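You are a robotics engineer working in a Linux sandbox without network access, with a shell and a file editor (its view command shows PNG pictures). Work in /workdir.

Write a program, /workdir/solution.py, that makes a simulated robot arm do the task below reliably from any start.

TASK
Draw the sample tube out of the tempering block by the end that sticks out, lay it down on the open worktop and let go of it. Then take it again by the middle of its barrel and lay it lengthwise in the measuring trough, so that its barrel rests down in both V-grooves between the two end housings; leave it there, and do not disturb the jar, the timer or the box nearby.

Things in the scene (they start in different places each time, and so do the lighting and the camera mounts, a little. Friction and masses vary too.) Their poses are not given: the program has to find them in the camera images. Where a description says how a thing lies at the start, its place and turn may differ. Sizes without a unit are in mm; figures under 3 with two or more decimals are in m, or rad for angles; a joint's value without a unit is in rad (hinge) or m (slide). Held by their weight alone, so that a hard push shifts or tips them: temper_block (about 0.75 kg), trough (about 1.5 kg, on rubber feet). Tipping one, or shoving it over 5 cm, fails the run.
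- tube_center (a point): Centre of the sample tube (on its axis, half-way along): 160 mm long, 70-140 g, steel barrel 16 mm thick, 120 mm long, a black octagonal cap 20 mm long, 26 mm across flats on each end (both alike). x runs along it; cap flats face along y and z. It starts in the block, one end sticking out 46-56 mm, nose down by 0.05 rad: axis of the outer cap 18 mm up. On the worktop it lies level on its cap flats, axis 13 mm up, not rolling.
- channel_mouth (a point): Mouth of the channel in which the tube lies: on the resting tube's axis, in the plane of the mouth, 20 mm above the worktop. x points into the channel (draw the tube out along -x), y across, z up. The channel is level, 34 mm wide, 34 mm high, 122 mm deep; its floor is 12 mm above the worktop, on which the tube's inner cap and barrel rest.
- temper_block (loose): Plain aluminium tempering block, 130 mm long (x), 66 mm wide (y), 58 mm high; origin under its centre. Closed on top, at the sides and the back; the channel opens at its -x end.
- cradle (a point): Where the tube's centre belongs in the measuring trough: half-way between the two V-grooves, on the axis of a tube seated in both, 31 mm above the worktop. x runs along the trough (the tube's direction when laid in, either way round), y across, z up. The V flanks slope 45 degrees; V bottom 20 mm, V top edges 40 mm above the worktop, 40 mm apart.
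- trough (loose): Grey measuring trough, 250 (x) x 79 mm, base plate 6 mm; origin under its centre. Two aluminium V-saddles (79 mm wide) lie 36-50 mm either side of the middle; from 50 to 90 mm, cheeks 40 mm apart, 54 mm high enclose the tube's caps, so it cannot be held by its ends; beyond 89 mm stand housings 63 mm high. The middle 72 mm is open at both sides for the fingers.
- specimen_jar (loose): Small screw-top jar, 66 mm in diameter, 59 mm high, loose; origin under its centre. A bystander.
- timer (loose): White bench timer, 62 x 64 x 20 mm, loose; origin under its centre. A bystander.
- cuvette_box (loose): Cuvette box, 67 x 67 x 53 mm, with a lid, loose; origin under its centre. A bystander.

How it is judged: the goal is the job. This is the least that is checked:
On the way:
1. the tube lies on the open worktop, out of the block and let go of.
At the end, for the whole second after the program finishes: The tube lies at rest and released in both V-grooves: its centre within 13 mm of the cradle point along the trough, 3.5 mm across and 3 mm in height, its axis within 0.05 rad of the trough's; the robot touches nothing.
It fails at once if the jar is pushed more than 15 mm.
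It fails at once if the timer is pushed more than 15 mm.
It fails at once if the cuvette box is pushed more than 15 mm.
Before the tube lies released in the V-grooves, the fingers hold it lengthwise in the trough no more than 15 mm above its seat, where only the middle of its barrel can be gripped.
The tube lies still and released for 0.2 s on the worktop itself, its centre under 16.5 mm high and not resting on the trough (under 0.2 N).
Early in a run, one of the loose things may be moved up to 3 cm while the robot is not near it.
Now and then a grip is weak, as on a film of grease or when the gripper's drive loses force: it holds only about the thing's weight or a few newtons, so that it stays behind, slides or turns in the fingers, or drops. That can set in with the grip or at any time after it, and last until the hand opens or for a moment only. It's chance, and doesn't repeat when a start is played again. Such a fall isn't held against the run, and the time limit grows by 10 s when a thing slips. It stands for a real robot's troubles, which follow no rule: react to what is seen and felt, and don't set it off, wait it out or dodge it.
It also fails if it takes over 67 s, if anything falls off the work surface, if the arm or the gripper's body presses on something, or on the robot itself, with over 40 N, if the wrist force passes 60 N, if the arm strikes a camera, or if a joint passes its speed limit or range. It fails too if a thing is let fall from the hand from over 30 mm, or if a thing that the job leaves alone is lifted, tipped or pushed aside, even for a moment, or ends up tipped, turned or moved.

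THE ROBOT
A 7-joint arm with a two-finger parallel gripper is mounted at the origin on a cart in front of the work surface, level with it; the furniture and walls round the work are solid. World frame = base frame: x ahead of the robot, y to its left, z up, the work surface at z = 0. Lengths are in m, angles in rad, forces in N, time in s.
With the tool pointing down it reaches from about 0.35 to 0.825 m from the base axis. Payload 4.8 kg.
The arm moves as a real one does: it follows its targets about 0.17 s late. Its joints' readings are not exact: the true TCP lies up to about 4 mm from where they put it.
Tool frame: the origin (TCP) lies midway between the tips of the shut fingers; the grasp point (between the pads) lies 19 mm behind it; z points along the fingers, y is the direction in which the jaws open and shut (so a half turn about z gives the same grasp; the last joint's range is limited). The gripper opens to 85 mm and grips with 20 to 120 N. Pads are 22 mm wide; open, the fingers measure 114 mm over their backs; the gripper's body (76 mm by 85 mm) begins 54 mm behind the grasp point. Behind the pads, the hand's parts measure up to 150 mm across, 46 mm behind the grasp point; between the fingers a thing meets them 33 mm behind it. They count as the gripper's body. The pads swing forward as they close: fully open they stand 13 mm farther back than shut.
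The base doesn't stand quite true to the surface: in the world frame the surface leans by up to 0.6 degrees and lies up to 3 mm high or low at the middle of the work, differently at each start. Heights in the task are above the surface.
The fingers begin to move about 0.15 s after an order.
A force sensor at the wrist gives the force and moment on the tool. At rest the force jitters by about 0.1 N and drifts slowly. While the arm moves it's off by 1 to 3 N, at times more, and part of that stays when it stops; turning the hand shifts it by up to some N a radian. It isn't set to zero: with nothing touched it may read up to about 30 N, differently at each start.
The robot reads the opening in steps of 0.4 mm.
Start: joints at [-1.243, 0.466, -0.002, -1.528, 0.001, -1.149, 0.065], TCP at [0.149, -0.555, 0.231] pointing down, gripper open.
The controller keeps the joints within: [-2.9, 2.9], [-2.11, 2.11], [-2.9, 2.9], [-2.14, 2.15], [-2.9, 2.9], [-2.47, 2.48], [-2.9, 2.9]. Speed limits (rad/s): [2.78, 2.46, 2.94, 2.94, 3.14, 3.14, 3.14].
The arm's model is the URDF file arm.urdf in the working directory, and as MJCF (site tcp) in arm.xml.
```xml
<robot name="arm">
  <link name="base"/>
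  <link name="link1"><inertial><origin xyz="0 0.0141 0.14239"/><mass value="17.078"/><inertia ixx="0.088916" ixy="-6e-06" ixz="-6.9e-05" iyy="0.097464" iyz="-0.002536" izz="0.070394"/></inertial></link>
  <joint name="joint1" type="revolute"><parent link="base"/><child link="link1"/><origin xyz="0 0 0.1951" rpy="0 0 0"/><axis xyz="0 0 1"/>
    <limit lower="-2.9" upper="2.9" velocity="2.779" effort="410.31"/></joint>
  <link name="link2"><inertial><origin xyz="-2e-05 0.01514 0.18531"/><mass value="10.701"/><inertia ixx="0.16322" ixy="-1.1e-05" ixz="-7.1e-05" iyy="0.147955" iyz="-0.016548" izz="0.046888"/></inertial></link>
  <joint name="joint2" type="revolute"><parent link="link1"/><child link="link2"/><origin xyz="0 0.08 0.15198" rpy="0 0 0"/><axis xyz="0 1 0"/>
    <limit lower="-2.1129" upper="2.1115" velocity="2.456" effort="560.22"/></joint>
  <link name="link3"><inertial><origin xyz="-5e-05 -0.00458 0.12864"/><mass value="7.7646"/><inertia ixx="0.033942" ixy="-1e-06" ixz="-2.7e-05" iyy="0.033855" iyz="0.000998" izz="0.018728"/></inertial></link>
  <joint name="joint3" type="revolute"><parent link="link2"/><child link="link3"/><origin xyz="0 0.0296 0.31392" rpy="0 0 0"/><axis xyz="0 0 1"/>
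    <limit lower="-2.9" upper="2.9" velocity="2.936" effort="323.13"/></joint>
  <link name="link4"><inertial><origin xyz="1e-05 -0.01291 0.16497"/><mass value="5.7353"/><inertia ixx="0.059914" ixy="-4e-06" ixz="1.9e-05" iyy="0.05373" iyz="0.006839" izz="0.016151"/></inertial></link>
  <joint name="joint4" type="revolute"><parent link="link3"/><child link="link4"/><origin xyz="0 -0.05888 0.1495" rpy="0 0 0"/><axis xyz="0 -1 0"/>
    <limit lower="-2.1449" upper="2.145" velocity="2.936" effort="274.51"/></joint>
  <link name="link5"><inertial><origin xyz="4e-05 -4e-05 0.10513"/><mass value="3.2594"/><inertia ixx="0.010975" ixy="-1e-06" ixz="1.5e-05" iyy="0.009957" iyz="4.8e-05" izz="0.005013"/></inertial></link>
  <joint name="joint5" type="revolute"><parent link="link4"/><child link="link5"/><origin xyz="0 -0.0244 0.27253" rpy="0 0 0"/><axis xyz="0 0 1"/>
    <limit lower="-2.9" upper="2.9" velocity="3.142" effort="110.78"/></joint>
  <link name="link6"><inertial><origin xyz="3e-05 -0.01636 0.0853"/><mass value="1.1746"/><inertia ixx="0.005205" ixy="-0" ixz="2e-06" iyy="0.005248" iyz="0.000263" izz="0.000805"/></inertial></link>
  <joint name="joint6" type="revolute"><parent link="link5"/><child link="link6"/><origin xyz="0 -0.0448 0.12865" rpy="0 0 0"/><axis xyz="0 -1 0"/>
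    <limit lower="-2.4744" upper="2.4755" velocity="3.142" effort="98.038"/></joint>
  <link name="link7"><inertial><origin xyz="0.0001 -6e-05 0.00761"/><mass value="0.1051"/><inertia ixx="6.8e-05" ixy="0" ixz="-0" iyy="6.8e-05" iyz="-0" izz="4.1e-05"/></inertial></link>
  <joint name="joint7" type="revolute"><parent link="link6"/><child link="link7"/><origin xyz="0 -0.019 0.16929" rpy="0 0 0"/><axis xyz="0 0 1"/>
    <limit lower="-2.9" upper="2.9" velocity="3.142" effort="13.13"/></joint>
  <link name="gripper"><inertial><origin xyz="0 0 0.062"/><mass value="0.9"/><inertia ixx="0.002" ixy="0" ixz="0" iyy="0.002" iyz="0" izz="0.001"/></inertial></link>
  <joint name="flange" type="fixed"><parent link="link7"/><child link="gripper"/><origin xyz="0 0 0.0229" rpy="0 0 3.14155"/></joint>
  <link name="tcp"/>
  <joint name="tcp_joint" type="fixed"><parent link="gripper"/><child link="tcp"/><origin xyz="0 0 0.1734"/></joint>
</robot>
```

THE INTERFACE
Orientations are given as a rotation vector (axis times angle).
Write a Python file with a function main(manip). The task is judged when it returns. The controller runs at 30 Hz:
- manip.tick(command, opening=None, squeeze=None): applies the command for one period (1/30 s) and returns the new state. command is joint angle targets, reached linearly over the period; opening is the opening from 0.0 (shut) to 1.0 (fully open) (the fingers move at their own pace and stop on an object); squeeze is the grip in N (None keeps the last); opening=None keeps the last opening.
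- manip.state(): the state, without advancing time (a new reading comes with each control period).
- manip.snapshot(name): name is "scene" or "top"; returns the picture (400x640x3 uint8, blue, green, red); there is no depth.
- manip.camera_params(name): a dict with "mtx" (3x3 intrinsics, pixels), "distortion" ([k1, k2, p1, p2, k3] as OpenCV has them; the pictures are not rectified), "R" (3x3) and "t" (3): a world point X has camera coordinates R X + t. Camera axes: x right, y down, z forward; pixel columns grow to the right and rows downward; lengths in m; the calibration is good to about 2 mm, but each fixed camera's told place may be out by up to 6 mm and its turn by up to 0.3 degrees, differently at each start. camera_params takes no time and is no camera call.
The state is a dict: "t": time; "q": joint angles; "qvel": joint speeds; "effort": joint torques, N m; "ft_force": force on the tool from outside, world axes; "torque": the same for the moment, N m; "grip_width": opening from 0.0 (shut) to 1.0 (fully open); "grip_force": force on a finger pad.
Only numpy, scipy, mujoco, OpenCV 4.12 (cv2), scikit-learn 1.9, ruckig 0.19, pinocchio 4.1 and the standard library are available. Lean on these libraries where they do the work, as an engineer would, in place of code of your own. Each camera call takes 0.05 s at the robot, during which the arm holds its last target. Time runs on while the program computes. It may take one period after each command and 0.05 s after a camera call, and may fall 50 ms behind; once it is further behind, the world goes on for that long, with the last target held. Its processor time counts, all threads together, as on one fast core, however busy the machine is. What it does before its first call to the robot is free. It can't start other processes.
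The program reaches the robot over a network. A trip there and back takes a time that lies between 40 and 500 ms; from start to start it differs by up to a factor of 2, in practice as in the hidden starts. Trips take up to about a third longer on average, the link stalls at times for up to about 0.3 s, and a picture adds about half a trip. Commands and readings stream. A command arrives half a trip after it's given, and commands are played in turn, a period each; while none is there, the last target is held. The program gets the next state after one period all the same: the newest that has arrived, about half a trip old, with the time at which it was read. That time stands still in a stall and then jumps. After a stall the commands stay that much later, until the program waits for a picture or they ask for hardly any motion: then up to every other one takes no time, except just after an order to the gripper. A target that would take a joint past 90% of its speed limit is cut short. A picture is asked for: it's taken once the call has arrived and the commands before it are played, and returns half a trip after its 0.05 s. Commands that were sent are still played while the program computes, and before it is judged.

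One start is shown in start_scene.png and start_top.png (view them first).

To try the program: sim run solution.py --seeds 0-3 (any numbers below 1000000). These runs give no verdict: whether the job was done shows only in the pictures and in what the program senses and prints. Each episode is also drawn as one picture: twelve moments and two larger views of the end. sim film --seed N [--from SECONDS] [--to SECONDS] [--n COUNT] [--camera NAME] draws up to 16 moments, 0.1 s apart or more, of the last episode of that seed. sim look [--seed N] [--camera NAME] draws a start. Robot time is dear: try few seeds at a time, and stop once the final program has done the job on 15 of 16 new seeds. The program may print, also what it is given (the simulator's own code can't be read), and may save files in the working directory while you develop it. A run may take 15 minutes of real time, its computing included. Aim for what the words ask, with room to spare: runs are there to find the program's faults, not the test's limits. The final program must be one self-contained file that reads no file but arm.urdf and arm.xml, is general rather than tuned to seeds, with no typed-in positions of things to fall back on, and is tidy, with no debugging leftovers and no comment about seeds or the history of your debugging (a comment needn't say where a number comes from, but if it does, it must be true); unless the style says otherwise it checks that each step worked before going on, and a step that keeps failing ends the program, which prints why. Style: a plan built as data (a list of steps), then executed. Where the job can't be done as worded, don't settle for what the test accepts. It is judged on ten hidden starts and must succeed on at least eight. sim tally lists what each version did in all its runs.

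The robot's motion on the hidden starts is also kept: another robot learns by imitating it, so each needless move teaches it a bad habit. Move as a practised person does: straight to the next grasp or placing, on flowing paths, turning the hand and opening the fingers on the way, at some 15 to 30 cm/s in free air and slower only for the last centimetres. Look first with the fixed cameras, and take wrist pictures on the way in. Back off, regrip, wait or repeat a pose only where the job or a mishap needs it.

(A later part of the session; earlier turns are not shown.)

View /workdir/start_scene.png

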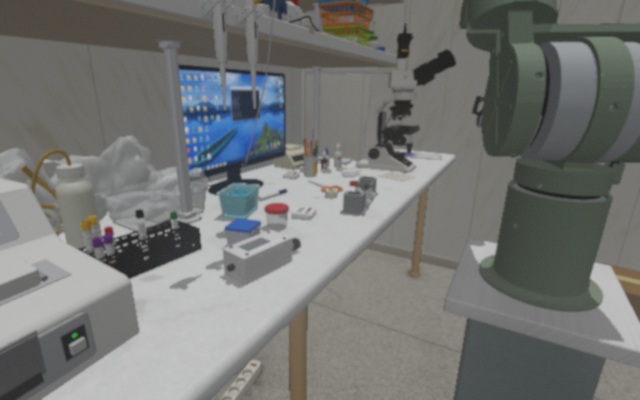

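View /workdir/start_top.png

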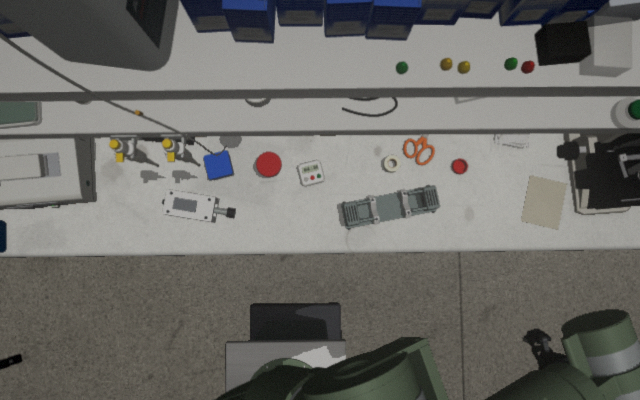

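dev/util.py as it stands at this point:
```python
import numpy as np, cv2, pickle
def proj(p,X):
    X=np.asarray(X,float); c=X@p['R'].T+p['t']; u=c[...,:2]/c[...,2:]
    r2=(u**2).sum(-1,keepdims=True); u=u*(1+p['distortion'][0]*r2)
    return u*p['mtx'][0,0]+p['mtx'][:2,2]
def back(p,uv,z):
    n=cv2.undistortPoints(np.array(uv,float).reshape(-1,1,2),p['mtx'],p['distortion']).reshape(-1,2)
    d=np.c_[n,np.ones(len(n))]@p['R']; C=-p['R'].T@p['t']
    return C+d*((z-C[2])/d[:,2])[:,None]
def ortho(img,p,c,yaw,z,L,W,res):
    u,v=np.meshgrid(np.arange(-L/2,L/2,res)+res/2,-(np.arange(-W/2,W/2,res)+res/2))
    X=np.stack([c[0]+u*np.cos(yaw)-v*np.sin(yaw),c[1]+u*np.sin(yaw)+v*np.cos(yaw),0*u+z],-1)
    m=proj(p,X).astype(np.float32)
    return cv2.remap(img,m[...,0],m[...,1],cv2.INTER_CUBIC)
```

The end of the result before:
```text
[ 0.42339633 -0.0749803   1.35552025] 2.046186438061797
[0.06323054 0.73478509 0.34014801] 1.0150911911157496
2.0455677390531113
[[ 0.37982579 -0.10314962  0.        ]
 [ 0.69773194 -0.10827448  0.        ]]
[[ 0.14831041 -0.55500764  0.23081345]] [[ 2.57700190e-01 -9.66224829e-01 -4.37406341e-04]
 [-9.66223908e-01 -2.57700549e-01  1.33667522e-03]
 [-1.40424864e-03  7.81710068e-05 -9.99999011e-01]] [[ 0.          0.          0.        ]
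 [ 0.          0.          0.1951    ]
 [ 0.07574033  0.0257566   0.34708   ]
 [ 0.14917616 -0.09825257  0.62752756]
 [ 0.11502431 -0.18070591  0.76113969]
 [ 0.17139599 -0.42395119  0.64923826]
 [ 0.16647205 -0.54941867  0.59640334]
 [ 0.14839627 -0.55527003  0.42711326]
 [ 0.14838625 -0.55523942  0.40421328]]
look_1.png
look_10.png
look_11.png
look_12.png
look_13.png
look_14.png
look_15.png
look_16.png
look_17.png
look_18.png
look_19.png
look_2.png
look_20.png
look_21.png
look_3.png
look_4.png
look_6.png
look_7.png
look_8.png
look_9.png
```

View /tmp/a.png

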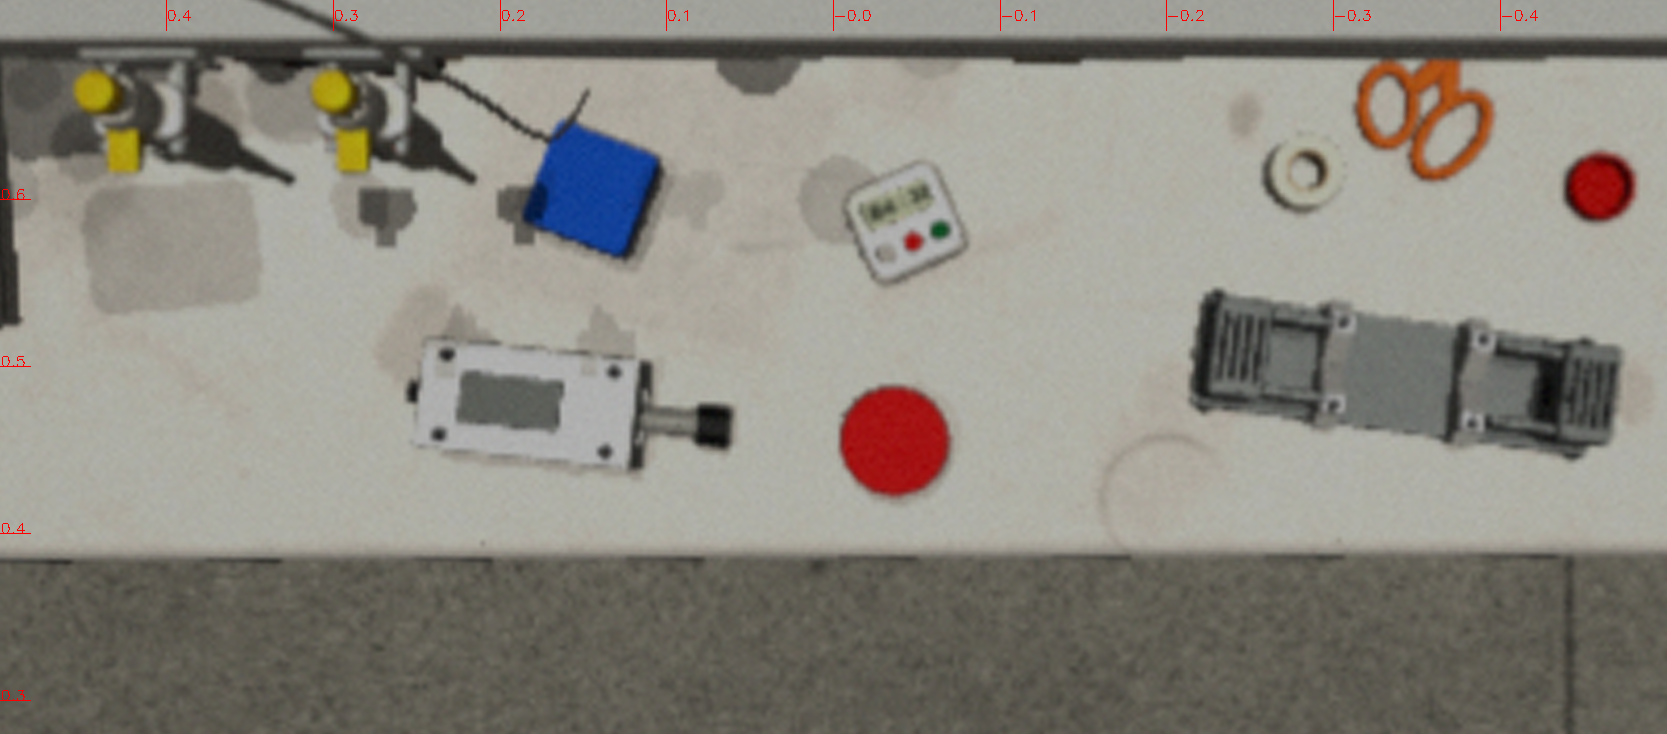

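```bash
cd /workdir; cat > dev/mkcams.py <<'E'
import sys,glob; sys.path.insert(0,'dev')
from util import *
d=pickle.load(open('dev/probe_0.pkl','rb')); p=d['top_p']
sift=cv2.SIFT_create(contrastThreshold=0.015)
def feats(im):
    g=cv2.resize(cv2.cvtColor(im,cv2.COLOR_BGR2GRAY),None,fx=2,fy=2,interpolation=cv2.INTER_CUBIC)
    g=cv2.normalize(g,None,0,255,cv2.NORM_MINMAX)
    k,de=sift.detectAndCompute(g,None); return np.array([x.pt for x in k])/2-.25,de
k0,d0=feats(d['top'][0])
keep=((k0[:,1]>130)&(k0[:,1]<300)&((k0[:,0]>480)|(k0[:,0]<90)))|((k0[:,0]>370)&(k0[:,1]>135)&(k0[:,1]<180))
k0,d0=k0[keep],d0[keep]
out={}
for f in sorted(glob.glob('dev/look_top_*.png'),key=lambda f:int(f[13:-4])):
    s=int(f[13:-4]); im=cv2.imread(f); k,de=feats(im)
    m=[a for a,b in cv2.BFMatcher().knnMatch(d0,de,k=2) if a.distance<.8*b.distance and np.linalg.norm(k0[a.queryIdx]-k[a.trainIdx])<50]
    A,inl=cv2.estimateAffinePartial2D(k0[[a.queryIdx for a in m]],k[[a.trainIdx for a in m]],ransacReprojThreshold=2.)
    sc=np.hypot(*A[:,0]); Rz=np.eye(3); Rz[:2,:2]=A[:,:2]/sc
    K=p['mtx'].copy(); K[0,0]*=sc; K[1,1]*=sc; K[:2,2]=A@np.r_[p['mtx'][:2,2],1]
    out[s]=(im,dict(mtx=K,distortion=p['distortion'],R=Rz@p['R'],t=Rz@p['t']))
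    print(s,len(m),inl.sum(),round(sc,3),end=' | ')
pickle.dump(out,open('dev/looks.pkl','wb'))
E
python dev/mkcams.py; for s in 7; do sim film --seed 7 --n 2; done; sim film --seed 7 --camera foo
```

```text
0 200 120 0.999 | 1 262 164 1.007 | 2 243 152 0.986 | 3 238 141 0.986 | 4 276 154 1.002 | 5 259 133 0.987 | 6 196 76 0.991 | 7 420 390 1.0 | 8 277 154 0.995 | 9 201 92 0.989 | 10 267 169 0.986 | 11 195 117 1.003 | 12 243 118 1.019 | 13 216 91 1.002 | 14 212 114 1.003 | 15 240 115 1.001 | 16 230 128 0.986 | 17 247 161 1.016 | 18 190 100 0.986 | 19 236 112 0.986 | 20 211 127 0.986 | 21 254 139 0.987 | 22 245 132 0.985 | 23 170 119 0.988 | 24 240 127 1.014 | 25 232 152 0.989 | 26 208 90 0.989 | 27 233 144 0.984 | 28 258 149 1.001 | 29 235 141 0.991 | 30 196 79 1.008 | 31 241 140 0.992 | 32 257 131 0.992 | 33 219 88 0.979 | 34 261 126 0.992 | 35 255 132 1.006 | 36 209 98 0.996 | 37 230 128 1.0 | 38 195 65 1.007 | 39 257 129 0.989 | 40 192 85 1.002 | 41 200 98 0.997 | 42 196 73 0.996 | 43 306 197 0.985 | 44 204 110 0.989 | 45 213 138 0.995 | 46 221 104 0.998 | 47 235 99 1.049 | 48 253 139 0.988 | 49 185 92 0.995 | 50 233 151 0.986 | 51 250 143 0.997 | 52 233 169 0.992 | 53 186 76 1.042 | 54 253 138 0.988 | 55 255 127 1.001 | 56 255 176 0.988 | 57 195 78 0.999 | picture: /workdir/pics/part_0_7.png
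refused: cameras: scene, top
```

```bash
cd /workdir; cat > dev/avg.py <<'E'
import sys; sys.path.insert(0,'dev')
from util import *
from scipy.optimize import minimize
L=pickle.load(open('dev/looks.pkl','rb'))
def feat(o):
    g=np.log(cv2.cvtColor(o,cv2.COLOR_BGR2GRAY).astype(np.float32)+8); return g
def bp(g,s): return np.tanh((g-cv2.GaussianBlur(g,(0,0),s))/.3)
im7,p7=L[7]
res={}
for name,z,c,yaw,LL,W in(('block',.058,(0.477,0.183),-np.pi/2-.09,.15,.08),('trough',.045,(0.495,-0.342),-np.pi/2-.12,.27,.1)):
    T=bp(feat(ortho(im7,p7,c,yaw,z,LL,W,.002)),3)
    poses={}
    for s,(im,p) in L.items():
        best=(-1,)
        for a in np.arange(-.4,.41,.04)-np.pi/2:
            O=bp(feat(ortho(im,p,(.48,c[1]),a,z,.6,.4,.002)),3)
            r=cv2.matchTemplate(O,T,cv2.TM_CCOEFF_NORMED); _,v,_,l=cv2.minMaxLoc(r)
            if v>best[0]:
                u=(l[0]+T.shape[1]/2)*.002-.3; w=.2-(l[1]+T.shape[0]/2)*.002
                best=(v,.48+u*np.cos(a)-w*np.sin(a),c[1]+u*np.sin(a)+w*np.cos(a),a)
        poses[s]=np.array(best[1:]); print(s,round(best[0],2),end='|')
    for it in range(2):
        T=np.mean([bp(feat(ortho(L[s][0],L[s][1],q[:2],q[2],z,LL,W,.001)),6) for s,q in poses.items()],0)
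        for s,q in poses.items():
            f=lambda d:-np.corrcoef(bp(feat(ortho(L[s][0],L[s][1],q[:2]+d[:2]*1e-3,q[2]+d[2]*.01,z,LL,W,.001)),6).ravel(),T.ravel())[0,1]
            d=minimize(f,np.zeros(3),method='Nelder-Mead',options=dict(initial_simplex=np.r_[np.zeros((1,3)),np.eye(3)],xatol=.05,fatol=1e-3)).x
            poses[s]=q+d*[1e-3,1e-3,.01]
    A=np.mean([ortho(L[s][0],L[s][1],q[:2],q[2],z,.3,.11,.0002).astype(float) for s,q in poses.items()],0)
    A=np.clip(A+1.5*(A-cv2.GaussianBlur(A,(0,0),12)),0,255).astype(np.uint8)
    for k in range(-14,15): cv2.line(A,(750+k*50,0),(750+k*50,12),(0,0,255)); cv2.putText(A,str(k*10),(740+k*50,25),0,.4,(0,0,255))
    for k in range(-5,6): cv2.line(A,(0,275-k*50),(12,275-k*50),(0,0,255)); cv2.putText(A,str(k*10),(15,280-k*50),0,.4,(0,0,255))
    res[name]=(poses,A); P=np.array(list(poses.values())); print('\n',P.mean(0),P.min(0),P.max(0))
cv2.imwrite('/tmp/a.png',np.vstack([r[1] for r in res.values()]))
pickle.dump({k:v[0] for k,v in res.items()},open('dev/poses0.pkl','wb'))
E
python dev/avg.py
```

View /tmp/a.png

View /workdir/pics/part_0_7.png

```text
0 0.79|1 0.59|2 0.77|3 0.81|4 0.81|5 0.75|6 0.7|7 0.89|8 0.72|9 0.61|10 0.78|11 0.79|12 0.51|13 0.76|14 0.65|15 0.73|16 0.66|17 0.66|18 0.72|19 0.77|20 0.59|21 0.66|22 0.78|23 0.76|24 0.62|25 0.67|26 0.74|27 0.71|28 0.7|29 0.81|30 0.51|31 0.63|32 0.75|33 0.81|34 0.78|35 0.71|36 0.66|37 0.65|38 0.76|39 0.7|40 0.73|41 0.8|42 0.71|43 0.71|44 0.66|45 0.73|46 0.71|47 0.51|48 0.67|49 0.72|50 0.68|51 0.75|52 0.78|53 0.39|54 0.78|55 0.66|56 0.71|57 0.74|
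 [ 0.47431309  0.15996958 -1.57337316] [ 0.43908333  0.05757428 -1.74644207] [ 0.5170334   0.24400476 -1.36004878]
0 0.68|1 0.68|2 0.58|3 0.73|4 0.62|5 0.73|6 0.73|7 0.92|8 0.72|9 0.69|10 0.72|11 0.64|12 0.52|13 0.7|14 0.64|15 0.59|16 0.67|17 0.71|18 0.79|19 0.64|20 0.53|21 0.66|22 0.62|23 0.5|24 0.67|25 0.59|26 0.68|27 0.69|28 0.72|29 0.64|30 0.51|31 0.62|32 0.77|33 0.53|34 0.66|35 0.66|36 0.83|37 0.77|38 0.62|39 0.53|40 0.64|41 0.66|42 0.65|43 0.59|44 0.72|45 0.6|46 0.55|47 0.49|48 0.8|49 0.65|50 0.62|51 0.71|52 0.49|53 0.43|54 0.57|55 0.73|56 0.63|57 0.63|
 [ 0.48283326 -0.29199714 -1.55412578] [ 0.44152576 -0.36492364 -1.84828456] [ 0.53041303 -0.20214907 -1.26371471]
```

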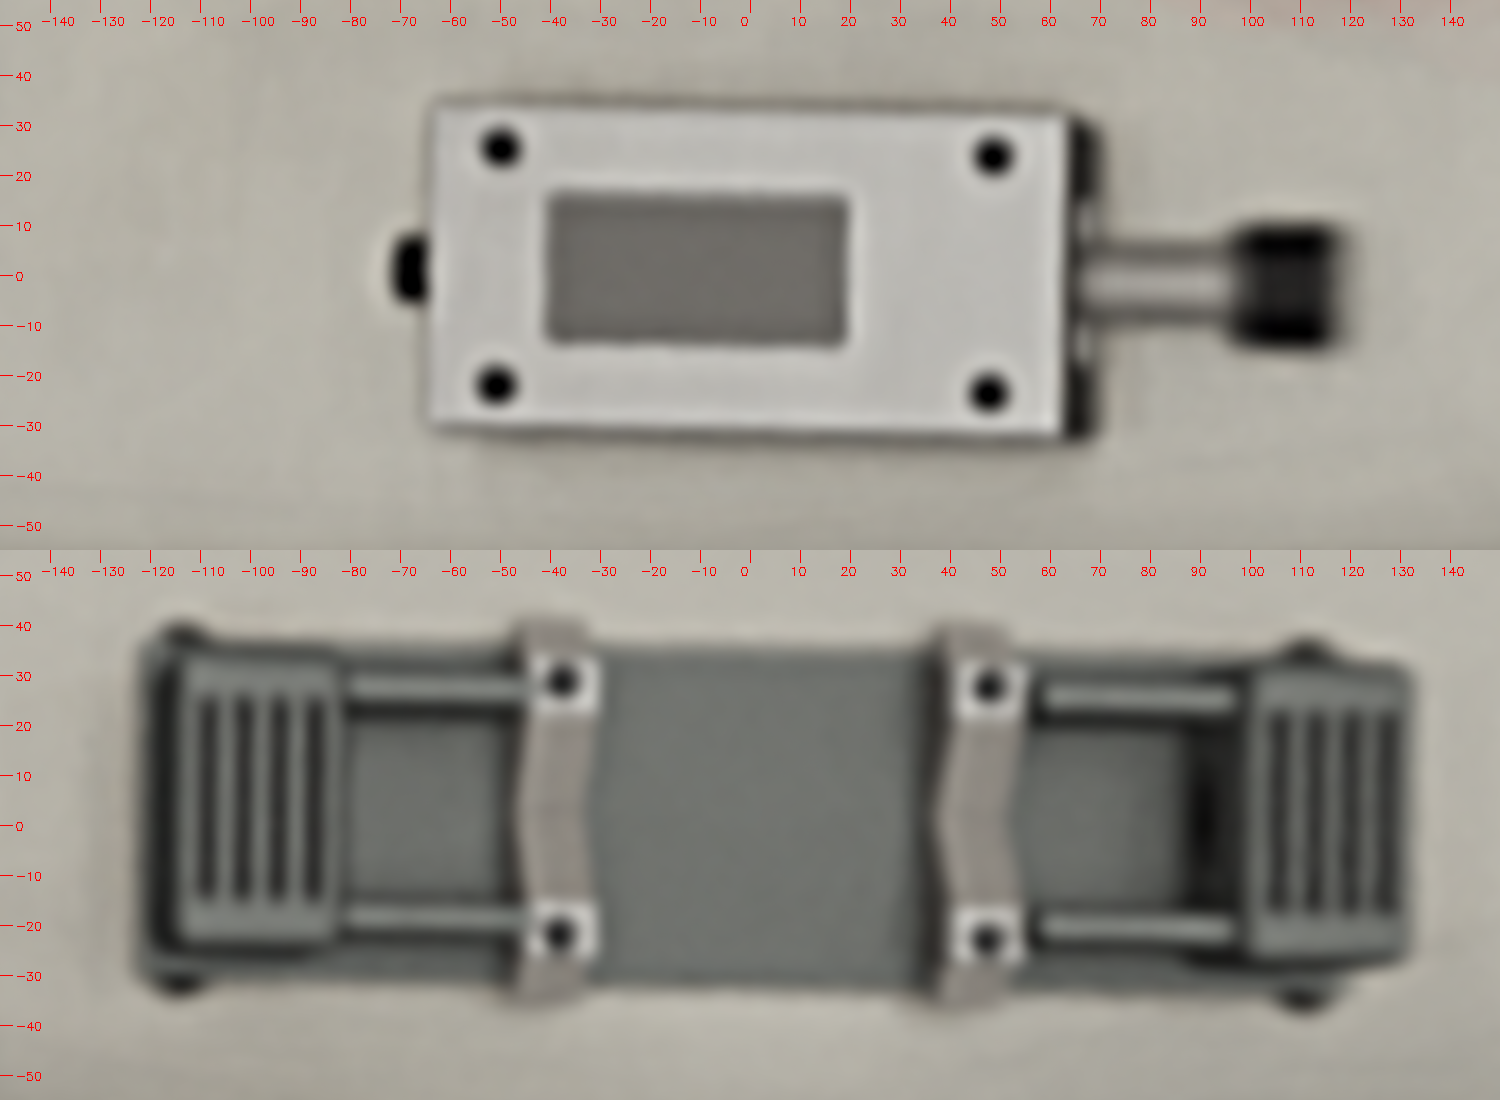

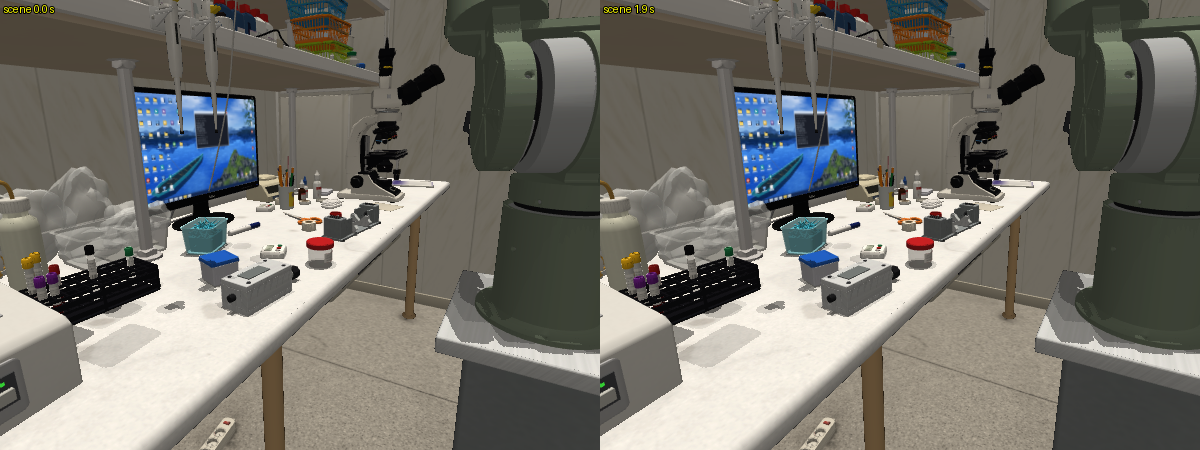

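```bash
cd /workdir; cat > dev/vision.py <<'E'
import cv2
import numpy as np
cv2.setNumThreads(1)

def rot2(a):
    return np.array([[np.cos(a), -np.sin(a)], [np.sin(a), np.cos(a)]])

def heading(a):
    return np.array([np.cos(a), np.sin(a)])

def plate(x0, x1, y0, y1, z, shade):
    return [(np.array([[x0, y0, z], [x1, y0, z], [x1, y1, z], [x0, y1, z]]) / 1000, shade)]

def spot(x, y, z, radius, shade):
    a = np.linspace(0, 2 * np.pi, 12, endpoint=False)
    return [(np.c_[x + radius * np.cos(a), y + radius * np.sin(a), np.full(12, z)] / 1000, shade)]

def box(x0, x1, y0, y1, z0, z1, top, side):
    corners = np.array([[x, y, z] for x in (x0, x1) for y in (y0, y1) for z in (z0, z1)]) / 1000
    return [(corners, side)] + plate(x0, x1, y0, y1, z1, top)

def rod(x0, x1, radius, z, top, side):
    a = np.pi / 8 + np.arange(8) * np.pi / 4
    r = radius / np.cos(np.pi / 8)
    corners = np.array([[x, r * np.cos(b), z + r * np.sin(b)] for x in (x0, x1) for b in a]) / 1000
    return [(corners, side)] + plate(x0, x1, -radius / 2, radius / 2, z + radius, top)

SIGNS=(-1,1)
def block_model():
    faces = rod(65, 76, 7, 30, .25, .25) + box(-65, 65, -33, 33, 0, 58, 1.03, .55) + plate(-20, 40, -15, 15, 58, .62)
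    for sx in SIGNS:
        for sy in SIGNS:
            faces += spot(49.5 * sx, 24 * sy, 59, 3.8, .25)
    return faces

def trough_model():
    faces = []
    for sx in SIGNS:
        for sy in SIGNS:
            faces += spot(112 * sx, 31 * sy, 3, 7, .3)
    faces += box(-125, 125, -34, 34, 0, 6, .62, .4)
    for sx in SIGNS:
        faces += box(36 * sx, 50 * sx, -30, 30, 6, 20, .5, .5)
        for sy in SIGNS:
            for (y0, z0), (y1, z1) in (((0, 20), (20, 40)), ((39, 22), (30, 40))):
                faces += [(np.array([[x * sx, y * sy, z] for x in (36, 50) for y, z in ((y0, z0), (y1, z1))]) / 1000, .76)]
            faces += plate(36 * sx, 50 * sx, 20 * sy, 31 * sy, 40, 1.0) + spot(43 * sx, 25.5 * sy, 41, 3, .35)
            faces += box(50 * sx, 90 * sx, 20 * sy, 26 * sy, 6, 54, .7, .35)
        faces += box(89 * sx, 122 * sx, -29, 29, 6, 63, .68, .33)
        for x in (95, 102, 109, 116):
            faces += plate((x - 1.3) * sx, (x + 1.3) * sx, -21, 21, 63, .28)
    return faces

BLOCK=block_model(); TROUGH=trough_model()
END = rod(-26, -10, 8, 19, .9, .55) + rod(-10, 10, 13, 18, .24, .17)
TUBE = rod(-60, 60, 8, 13, .9, .55) + rod(-80, -60, 13, 13, .24, .17) + rod(60, 80, 13, 13, .24, .17)

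class Picture:
    def __init__(self, image, params):
        self.image = image
        self.grey = cv2.cvtColor(image, cv2.COLOR_BGR2GRAY).astype(np.float32)
        self.K, self.dist, self.R, self.t = (np.array(params[k], float) for k in ("mtx", "distortion", "R", "t"))
        self.eye = -self.R.T @ self.t

    def project(self, points):
        c = points @ self.R.T + self.t
        u = c[..., :2] / c[..., 2:]
        r2 = (u * u).sum(-1, keepdims=True)
        k1, k2, _, _, k3 = self.dist
        return u * (1 + r2 * (k1 + r2 * (k2 + r2 * k3))) * np.diag(self.K)[:2] + self.K[:2, 2]

    def rectify(self, source, pose, z, half, res):
        u, v = np.meshgrid(*(np.arange(-n, n + 1) * res for n in half))
        xy = np.dstack([u, v]) @ rot2(pose[2]).T + pose[:2]
        pix = self.project(np.dstack([xy, np.full(u.shape, z)])).astype(np.float32)
        return cv2.remap(source, pix, None, cv2.INTER_CUBIC, borderMode=cv2.BORDER_REPLICATE)

def draw(model, eye, z, half, res, turn=0.0):
    fine = 3
    size = (2 * np.array(half) + 1)
    canvas = np.ones(size[::-1] * fine, np.float32)
    mask = np.zeros(canvas.shape, np.uint8)
    for points, shade in model:
        xy = eye[:2] + (points[:, :2] - eye[:2]) * ((eye[2] - z) / (eye[2] - points[:, 2:]))
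        pix = (xy @ rot2(turn).T / res + half) * fine + (fine - 1) / 2
        hull = cv2.convexHull(np.round(pix * 16).astype(np.int32))
        cv2.fillConvexPoly(canvas, hull, shade, shift=4)
        cv2.fillConvexPoly(mask, hull, 1, shift=4)
    canvas = cv2.resize(canvas, tuple(size), interpolation=cv2.INTER_AREA)
    grow = 2 * round(.004 / res) + 1
    mask = cv2.dilate(mask[1::fine, 1::fine], np.ones((grow, grow), np.uint8))
    return cv2.GaussianBlur(canvas, (0, 0), .0018 / res) * 170, mask.astype(bool)

def contrast(grey, res):
    g = np.log(np.maximum(grey, 0) + 8)
    return np.tanh((g - cv2.GaussianBlur(g, (0, 0), .005 / res)) / .2)

def extent(model):
    return np.abs(np.vstack([p for p, _ in model])[:, :2]).max(0) + .02

def search(pic, model, z, centre, reach, turns, keep=3):
    res = .003
    half = np.ceil((np.array(reach) + extent(model).max()) / res).astype(int)
    seen = contrast(pic.rectify(pic.grey, np.r_[centre, 0], z, half, res), res)
    n = int(extent(model).max() / res)
    eye = np.array([0, 0, 100.])
    grey, mask = draw(model, eye, z, (n, n), res)
    upright = contrast(grey, res) * mask
    upright /= (upright ** 2).sum()
    hits = []
    for turn in turns:
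        pattern = cv2.warpAffine(upright, cv2.getRotationMatrix2D((n, n), -np.degrees(turn), 1), upright.shape)
        _, score, _, at = cv2.minMaxLoc(cv2.matchTemplate(seen, pattern, cv2.TM_CCORR))
        hits.append((score, np.r_[centre + (np.array(at) + n - half) * res, turn]))
    best = []
    for _, pose in sorted(hits, key=lambda h: -h[0]):
        if len(best) < keep and all(np.abs((pose - p) / [.012, .012, .25]).max() > 1 for p in best):
            best.append(pose)
    return best

def align(pic, model, z, pose, dbg=None):
    res = .0015
    half = np.ceil(extent(model) / res).astype(int)
    pose = np.array(pose, float)
    grey, mask = draw(model, np.r_[rot2(-pose[2]) @ (pic.eye[:2] - pose[:2]), pic.eye[2]], z, half, res)
    pattern = contrast(grey, res)
    gv, gu = (g[mask] for g in np.gradient(pattern, res))
    v, u = ((i - n) * res for i, n in zip(np.nonzero(mask), half[::-1]))
    J = np.c_[gu, gv, u * gv - v * gu]
    for _ in range(15):
        full = contrast(pic.rectify(pic.grey, pose, z, half, res), res)
        seen = full[mask]
        error = pattern[mask] - seen
        weighted = J.T / (1 + (error / .4) ** 2)
        step = np.linalg.solve(weighted @ J, weighted @ error)
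        pose += np.r_[rot2(pose[2]) @ step[:2], step[2]] * 1.3
        if np.abs(step / [5e-5, 5e-5, 5e-4]).max() < 1:
            break
    if dbg is not None: dbg.append((pattern*mask, full))
    return np.corrcoef(pattern[mask], seen)[0, 1], pose
E
cat > dev/t1.py <<'E'
import sys,pickle,time; sys.path.insert(0,'dev')
from vision import *
L=pickle.load(open('dev/looks.pkl','rb'))
D={'b':[],'t':[]};out={}
for s,(im,p) in L.items():
    pic=Picture(im,p); t=time.process_time(); r=[]
    for k,model,z,turns in(('b',BLOCK,.058,np.arange(0,2*np.pi,.1)),('t',TROUGH,.045,np.arange(0,np.pi,.07))):
        c=search(pic,model,z,np.array([.52,-.05]),(.16,.45),turns)
        a=sorted([align(pic,model,z,q) for q in c],key=lambda h:-h[0]); align(pic,model,z,a[0][1],D[k]); r.append(a[0][1])
        print(s,k,np.round([x[0] for x in a],2),a[0][1].round(4),end=' ')
    b=r[0]; c=search(pic,END,.02,b[:2]-.106*heading(b[2]),(.015,.015),[b[2]+np.pi],1); sc,e=align(pic,END,.02,c[0])
    print(round(sc,2),(rot2(-b[2])@(e[:2]-b[:2])*1000).round(1),round(e[2]-b[2]-np.pi,2),round(time.process_time()-t,2)); out[s]=r+[e]
pickle.dump(out,open('dev/poses1.pkl','wb'))
ims=[np.hstack([D[k][0][0],np.mean([d[0] for d in D[k]],0),np.mean([d[1] for d in D[k]],0)]) for k in D]
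ims[0]=np.pad(ims[0],((0,0),(0,ims[1].shape[1]-ims[0].shape[1])))
cv2.imwrite('/tmp/a.png',cv2.resize(np.vstack(ims)*127+127,None,fx=3,fy=3,interpolation=cv2.INTER_CUBIC))
E
OMP_NUM_THREADS=1 python dev/t1.py
```

View /tmp/a.png

```text
0 b [0.84 0.55 0.24] [0.4885 0.1598 1.3843] 0 t [0.7  0.1  0.01] [ 0.4723 -0.2904  1.2783] 0.77 [-102.9    1.6] -0.02 0.51
1 b [0.69 0.6  0.18] [0.4814 0.2337 1.7402] 1 t [ 0.71  0.12 -0.03] [ 0.4726 -0.3496  1.583 ] 0.86 [-106.4    0.2] -0.02 0.46
2 b [0.78 0.6  0.18] [0.4977 0.1706 1.4177] 2 t [ 0.7  -0.05 -0.07] [ 0.4797 -0.2936  1.3675] 0.73 [-103.5    1. ] 0.01 0.43
3 b [0.8  0.63 0.22] [0.4669 0.1728 1.6103] 3 t [ 0.67  0.06 -0.11] [ 0.5157 -0.3069  1.5859] 0.89 [-109.4   -0.2] 0.0 0.41
4 b [0.86 0.2  0.2 ] [0.4616 0.1297 1.4064] 4 t [ 0.74  0.12 -0.11] [ 0.496  -0.2431  1.5634] 0.91 [-104.8   -0.3] -0.0 0.43
5 b [0.68 0.16 0.13] [0.4469 0.1636 1.4866] 5 t [0.1  0.03 0.03] [0.6281 0.1591 1.2667] 0.86 [-108.3   -0.7] 0.02 0.61
6 b [0.72 0.18 0.18] [0.4423 0.1472 1.5284] 6 t [0.71 0.03 0.02] [ 0.4715 -0.3144  1.7895] 0.9 [-99.8   0.8] 0.01 0.47
7 b [0.82 0.58 0.22] [0.478  0.1844 1.4646] 7 t [ 0.19 -0.04 -0.05] [0.6098 0.1456 1.1274] 0.9 [-108.5    1.2] 0.0 0.51
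8 b [0.81 0.19 0.14] [0.4732 0.1858 1.689 ] 8 t [0.74 0.08 0.05] [ 0.485  -0.2613  1.4304] 0.89 [-101.9    0. ] 0.0 0.49
9 b [0.67 0.21 0.19] [0.4937 0.2034 1.6836] 9 t [ 0.68  0.07 -0.02] [ 0.4583 -0.2955  1.3195] 0.83 [-102.6    1.5] 0.01 0.47
10 b [0.75 0.55 0.41] [0.4648 0.1576 1.4359] 10 t [0.71 0.12 0.02] [ 0.506  -0.2305  1.4788] 0.93 [-104.3   -1.4] 0.0 0.46
11 b [0.82 0.58 0.2 ] [0.4908 0.1203 1.3861] 11 t [ 0.65 -0.01 -0.04] [ 0.4643 -0.3373  1.5865] 0.8 [-107.9    1.4] -0.0 0.46
12 b [0.53 0.38 0.14] [0.4443 0.1371 1.4306] 12 t [ 0.1   0.04 -0.1 ] [0.6651 0.3299 1.4247] 0.84 [-103.2   -1.8] 0.0 0.55
13 b [0.71 0.52 0.35] [0.483  0.22   1.4796] 13 t [ 0.65  0.18 -0.02] [ 0.4877 -0.3065  1.7615] 0.93 [-108.5    1. ] 0.01 0.39
14 b [0.72 0.6  0.24] [0.5137 0.2161 1.7219] 14 t [0.58 0.15 0.08] [ 0.5244 -0.3045  1.3157] 0.86 [-1.032e+02  1.000e-01] 0.02 0.51
15 b [0.72 0.57 0.14] [0.4458 0.2323 1.3924] 15 t [0.55 0.07 0.04] [ 0.494  -0.3016  1.7855] 0.94 [-104.5   -1. ] -0.0 0.41
16 b [0.63 0.19 0.14] [0.4902 0.1714 1.5093] 16 t [ 0.69 -0.09 -0.09] [ 0.4827 -0.2475  1.694 ] 0.83 [-103.1   -1.6] 0.01 0.34
17 b [0.64 0.47 0.2 ] [0.4624 0.1645 1.5099] 17 t [ 0.72  0.07 -0.07] [ 0.4938 -0.3291  1.6308] 0.9 [-107.5   -0.5] -0.0 0.38
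18 b [0.7  0.52 0.09] [0.4778 0.192  1.415 ] 18 t [ 0.73  0.21 -0.01] [ 0.5228 -0.3304  1.7218] 0.9 [-100.4    0.6] -0.01 0.32
19 b [0.7  0.39 0.18] [0.4456 0.2166 1.4027] 19 t [0.68 0.04 0.01] [ 0.4679 -0.2357  1.5408] 0.9 [-106.2    0.8] 0.01 0.4
20 b [0.64 0.4  0.25] [0.496  0.1013 1.5818] 20 t [0.65 0.2  0.04] [ 0.4563 -0.3406  1.4344] 0.88 [-106.8   -1.7] 0.0 0.35
21 b [0.66 0.23 0.16] [0.4646 0.137  1.4091] 21 t [ 0.72 -0.09 -0.1 ] [ 0.4906 -0.2925  1.6782] 0.9 [-102.9    1.8] -0.02 0.41
22 b [0.75 0.52 0.18] [0.4521 0.1768 1.6391] 22 t [ 0.71 -0.02 -0.07] [ 0.4457 -0.2904  1.3068] 0.87 [-105.2    0.9] 0.01 0.39
23 b [0.77 0.57 0.43] [0.4879 0.198  1.4171] 23 t [ 0.64  0.04 -0.01] [ 0.5311 -0.2881  1.4877] 0.86 [-103.2    0.7] -0.02 0.42
24 b [0.6  0.21 0.19] [0.4612 0.1367 1.5545] 24 t [ 0.71  0.   -0.02] [ 0.4921 -0.3038  1.5007] 0.82 [-103.1   -0.2] -0.01 0.48
25 b [0.81 0.57 0.42] [0.4793 0.058  1.525 ] 25 t [ 0.64  0.2  -0.04] [ 0.4563 -0.3271  1.8262] 0.9 [-110.4   -0.6] -0.05 0.42
26 b [0.76 0.52 0.21] [0.478  0.1259 1.6646] 26 t [ 0.6   0.18 -0.09] [ 0.4623 -0.3639  1.4821] 0.87 [-102.5    0. ] 0.01 0.39
27 b [0.64 0.18 0.14] [0.4543 0.1966 1.5023] 27 t [ 0.74 -0.05 -0.14] [ 0.5038 -0.2919  1.3859] 0.9 [-99.9   1.4] -0.01 0.43
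28 b [0.72 0.33 0.2 ] [0.4882 0.2454 1.3857] 28 t [0.71 0.16 0.02] [ 0.4833 -0.3114  1.7682] 0.87 [-109.9   -0. ] 0.01 0.37
29 b [0.71 0.51 0.17] [0.4452 0.1944 1.4857] 29 t [0.74 0.14 0.03] [ 0.455  -0.2586  1.6484] 0.87 [-108.2   -1.3] -0.02 0.35
30 b [0.53 0.31 0.22] [0.4393 0.1382 1.6141] 30 t [ 0.55 -0.02 -0.07] [ 0.5065 -0.2475  1.6655] 0.87 [-99.7   1.9] 0.01 0.45
31 b [0.79 0.58 0.22] [0.5124 0.1452 1.5584] 31 t [0.59 0.13 0.  ] [ 0.4895 -0.304   1.8663] 0.81 [-102.8   -0.9] 0.01 0.43
32 b [0.78 0.19 0.14] [0.4547 0.1101 1.5023] 32 t [ 0.69  0.02 -0.05] [ 0.5005 -0.2993  1.6016] 0.88 [-102.3    0.9] 0.01 0.52
33 b [0.83 0.59 0.47] [0.4898 0.1477 1.4716] 33 t [ 0.51 -0.07 -0.11] [ 0.489  -0.2598  1.2994] 0.84 [-1.039e+02  1.000e-01] 0.01 0.28
34 b [0.77 0.53 0.17] [0.4411 0.1363 1.6372] 34 t [ 0.66  0.03 -0.06] [ 0.4517 -0.2464  1.6813] 0.92 [-105.4    1. ] -0.02 0.39
35 b [0.8  0.57 0.23] [0.4956 0.1019 1.7309] 35 t [ 0.7  -0.01 -0.19] [ 0.4696 -0.3225  1.3469] 0.83 [-109.4   -0.8] 0.01 0.35
36 b [0.68 0.52 0.2 ] [0.4876 0.1357 1.5378] 36 t [ 0.72  0.05 -0.02] [ 0.5179 -0.3386  1.5243] 0.89 [-103.     0.5] 0.0 0.48
37 b [0.82 0.63 0.15] [0.5185 0.112  1.6447] 37 t [ 0.71  0.01 -0.12] [ 0.4907 -0.3539  1.6817] 0.87 [-106.     0.2] 0.01 0.36
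38 b [0.79 0.55 0.17] [0.4445 0.1295 1.6297] 38 t [ 0.69  0.08 -0.06] [ 0.5075 -0.2909  1.3249] 0.85 [-101.    -1.6] 0.02 0.36
39 b [0.77 0.19 0.18] [0.4453 0.1434 1.498 ] 39 t [0.67 0.07 0.03] [ 0.4836 -0.2435  1.6746] 0.89 [-1.037e+02  1.000e-01] 0.01 0.4
40 b [0.75 0.53 0.17] [0.4931 0.1638 1.4013] 40 t [0.6  0.05 0.02] [ 0.482  -0.2889  1.3456] 0.83 [-103.9    1.4] 0.01 0.45
41 b [0.85 0.57 0.51] [0.4549 0.145  1.7034] 41 t [0.74 0.05 0.03] [ 0.4907 -0.2395  1.7946] 0.94 [-102.5   -0.7] 0.02 0.39
42 b [0.8  0.57 0.17] [0.4787 0.1327 1.6562] 42 t [ 0.63  0.06 -0.03] [ 0.462  -0.2906  1.8365] 0.84 [-110.     1.3] 0.02 0.35
43 b [0.75 0.21 0.19] [0.4709 0.0679 1.7077] 43 t [ 0.68  0.03 -0.  ] [ 0.4667 -0.3554  1.8077] 0.89 [-104.6   -1.6] 0.02 0.35
44 b [0.85 0.59 0.28] [0.4717 0.1231 1.7659] 44 t [ 0.67  0.09 -0.01] [ 0.506  -0.2905  1.5246] 0.85 [-107.7    1.2] 0.0 0.32
45 b [0.83 0.63 0.51] [0.468  0.2215 1.6996] 45 t [0.7  0.19 0.19] [ 0.4896 -0.3153  1.7822] 0.78 [-103.7    0. ] 0.01 0.36
46 b [0.71 0.27 0.18] [0.4888 0.1554 1.6248] 46 t [0.61 0.22 0.02] [ 0.4482 -0.3203  1.5763] 0.9 [-100.    -1.7] 0.03 0.39
47 b [0.19 0.15 0.11] [0.6299 0.2032 1.0898] 47 t [ 0.48 -0.02 -0.03] [ 0.5248 -0.2852  1.7473] 0.5 [-92.3 -11.6] 0.27 0.38
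48 b [0.72 0.44 0.19] [0.4974 0.2134 1.6529] 48 t [0.76 0.05 0.01] [ 0.47   -0.3716  1.3291] 0.79 [-102.1    1.6] 0.0 0.4
49 b [0.72 0.56 0.36] [0.4609 0.2142 1.6275] 49 t [0.66 0.17 0.01] [ 0.4884 -0.3376  1.6518] 0.86 [-103.1   -1.7] 0.01 0.38
50 b [0.88 0.69 0.34] [0.4934 0.1298 1.7607] 50 t [0.66 0.15 0.05] [ 0.4737 -0.3457  1.5145] 0.75 [-108.3    0.6] 0.04 0.46
51 b [0.78 0.52 0.22] [0.4841 0.1258 1.4653] 51 t [ 0.73  0.03 -0.09] [ 0.51   -0.3591  1.7505] 0.9 [-103.2   -1. ] 0.01 0.35
52 b [0.82 0.57 0.45] [0.481  0.1383 1.3749] 52 t [0.68 0.16 0.11] [ 0.4443 -0.2439  1.5568] 0.86 [-103.8    1.2] -0.01 0.43
53 b [0.42 0.16 0.12] [0.494  0.1374 1.7516] 53 t [0.5  0.19 0.02] [ 0.5337 -0.2757  1.46  ] 0.82 [-102.4    2.6] -0.02 0.47
54 b [0.75 0.56 0.38] [0.4439 0.1742 1.6013] 54 t [0.75 0.04 0.01] [ 0.4934 -0.2075  1.7035] 0.94 [-108.9   -0.4] -0.0 0.43
55 b [0.67 0.49 0.21] [0.4647 0.212  1.4617] 55 t [0.71 0.09 0.03] [ 0.4552 -0.33    1.6359] 0.87 [-105.7    1.8] -0.02 0.38
56 b [0.84 0.55 0.2 ] [0.5104 0.161  1.6661] 56 t [0.74 0.18 0.09] [ 0.4583 -0.3136  1.6319] 0.82 [-104.2   -0.2] -0.01 0.42
57 b [0.73 0.2  0.14] [0.5183 0.1994 1.5175] 57 t [ 0.74  0.07 -0.06] [ 0.4992 -0.2417  1.569 ] 0.84 [-1.055e+02  1.000e-01] -0.02 0.44
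[ WARN:0@24.392] global loadsave.cpp:1063 imwrite_ Unsupported depth image for selected encoder is fallbacked to CV_8U.
```

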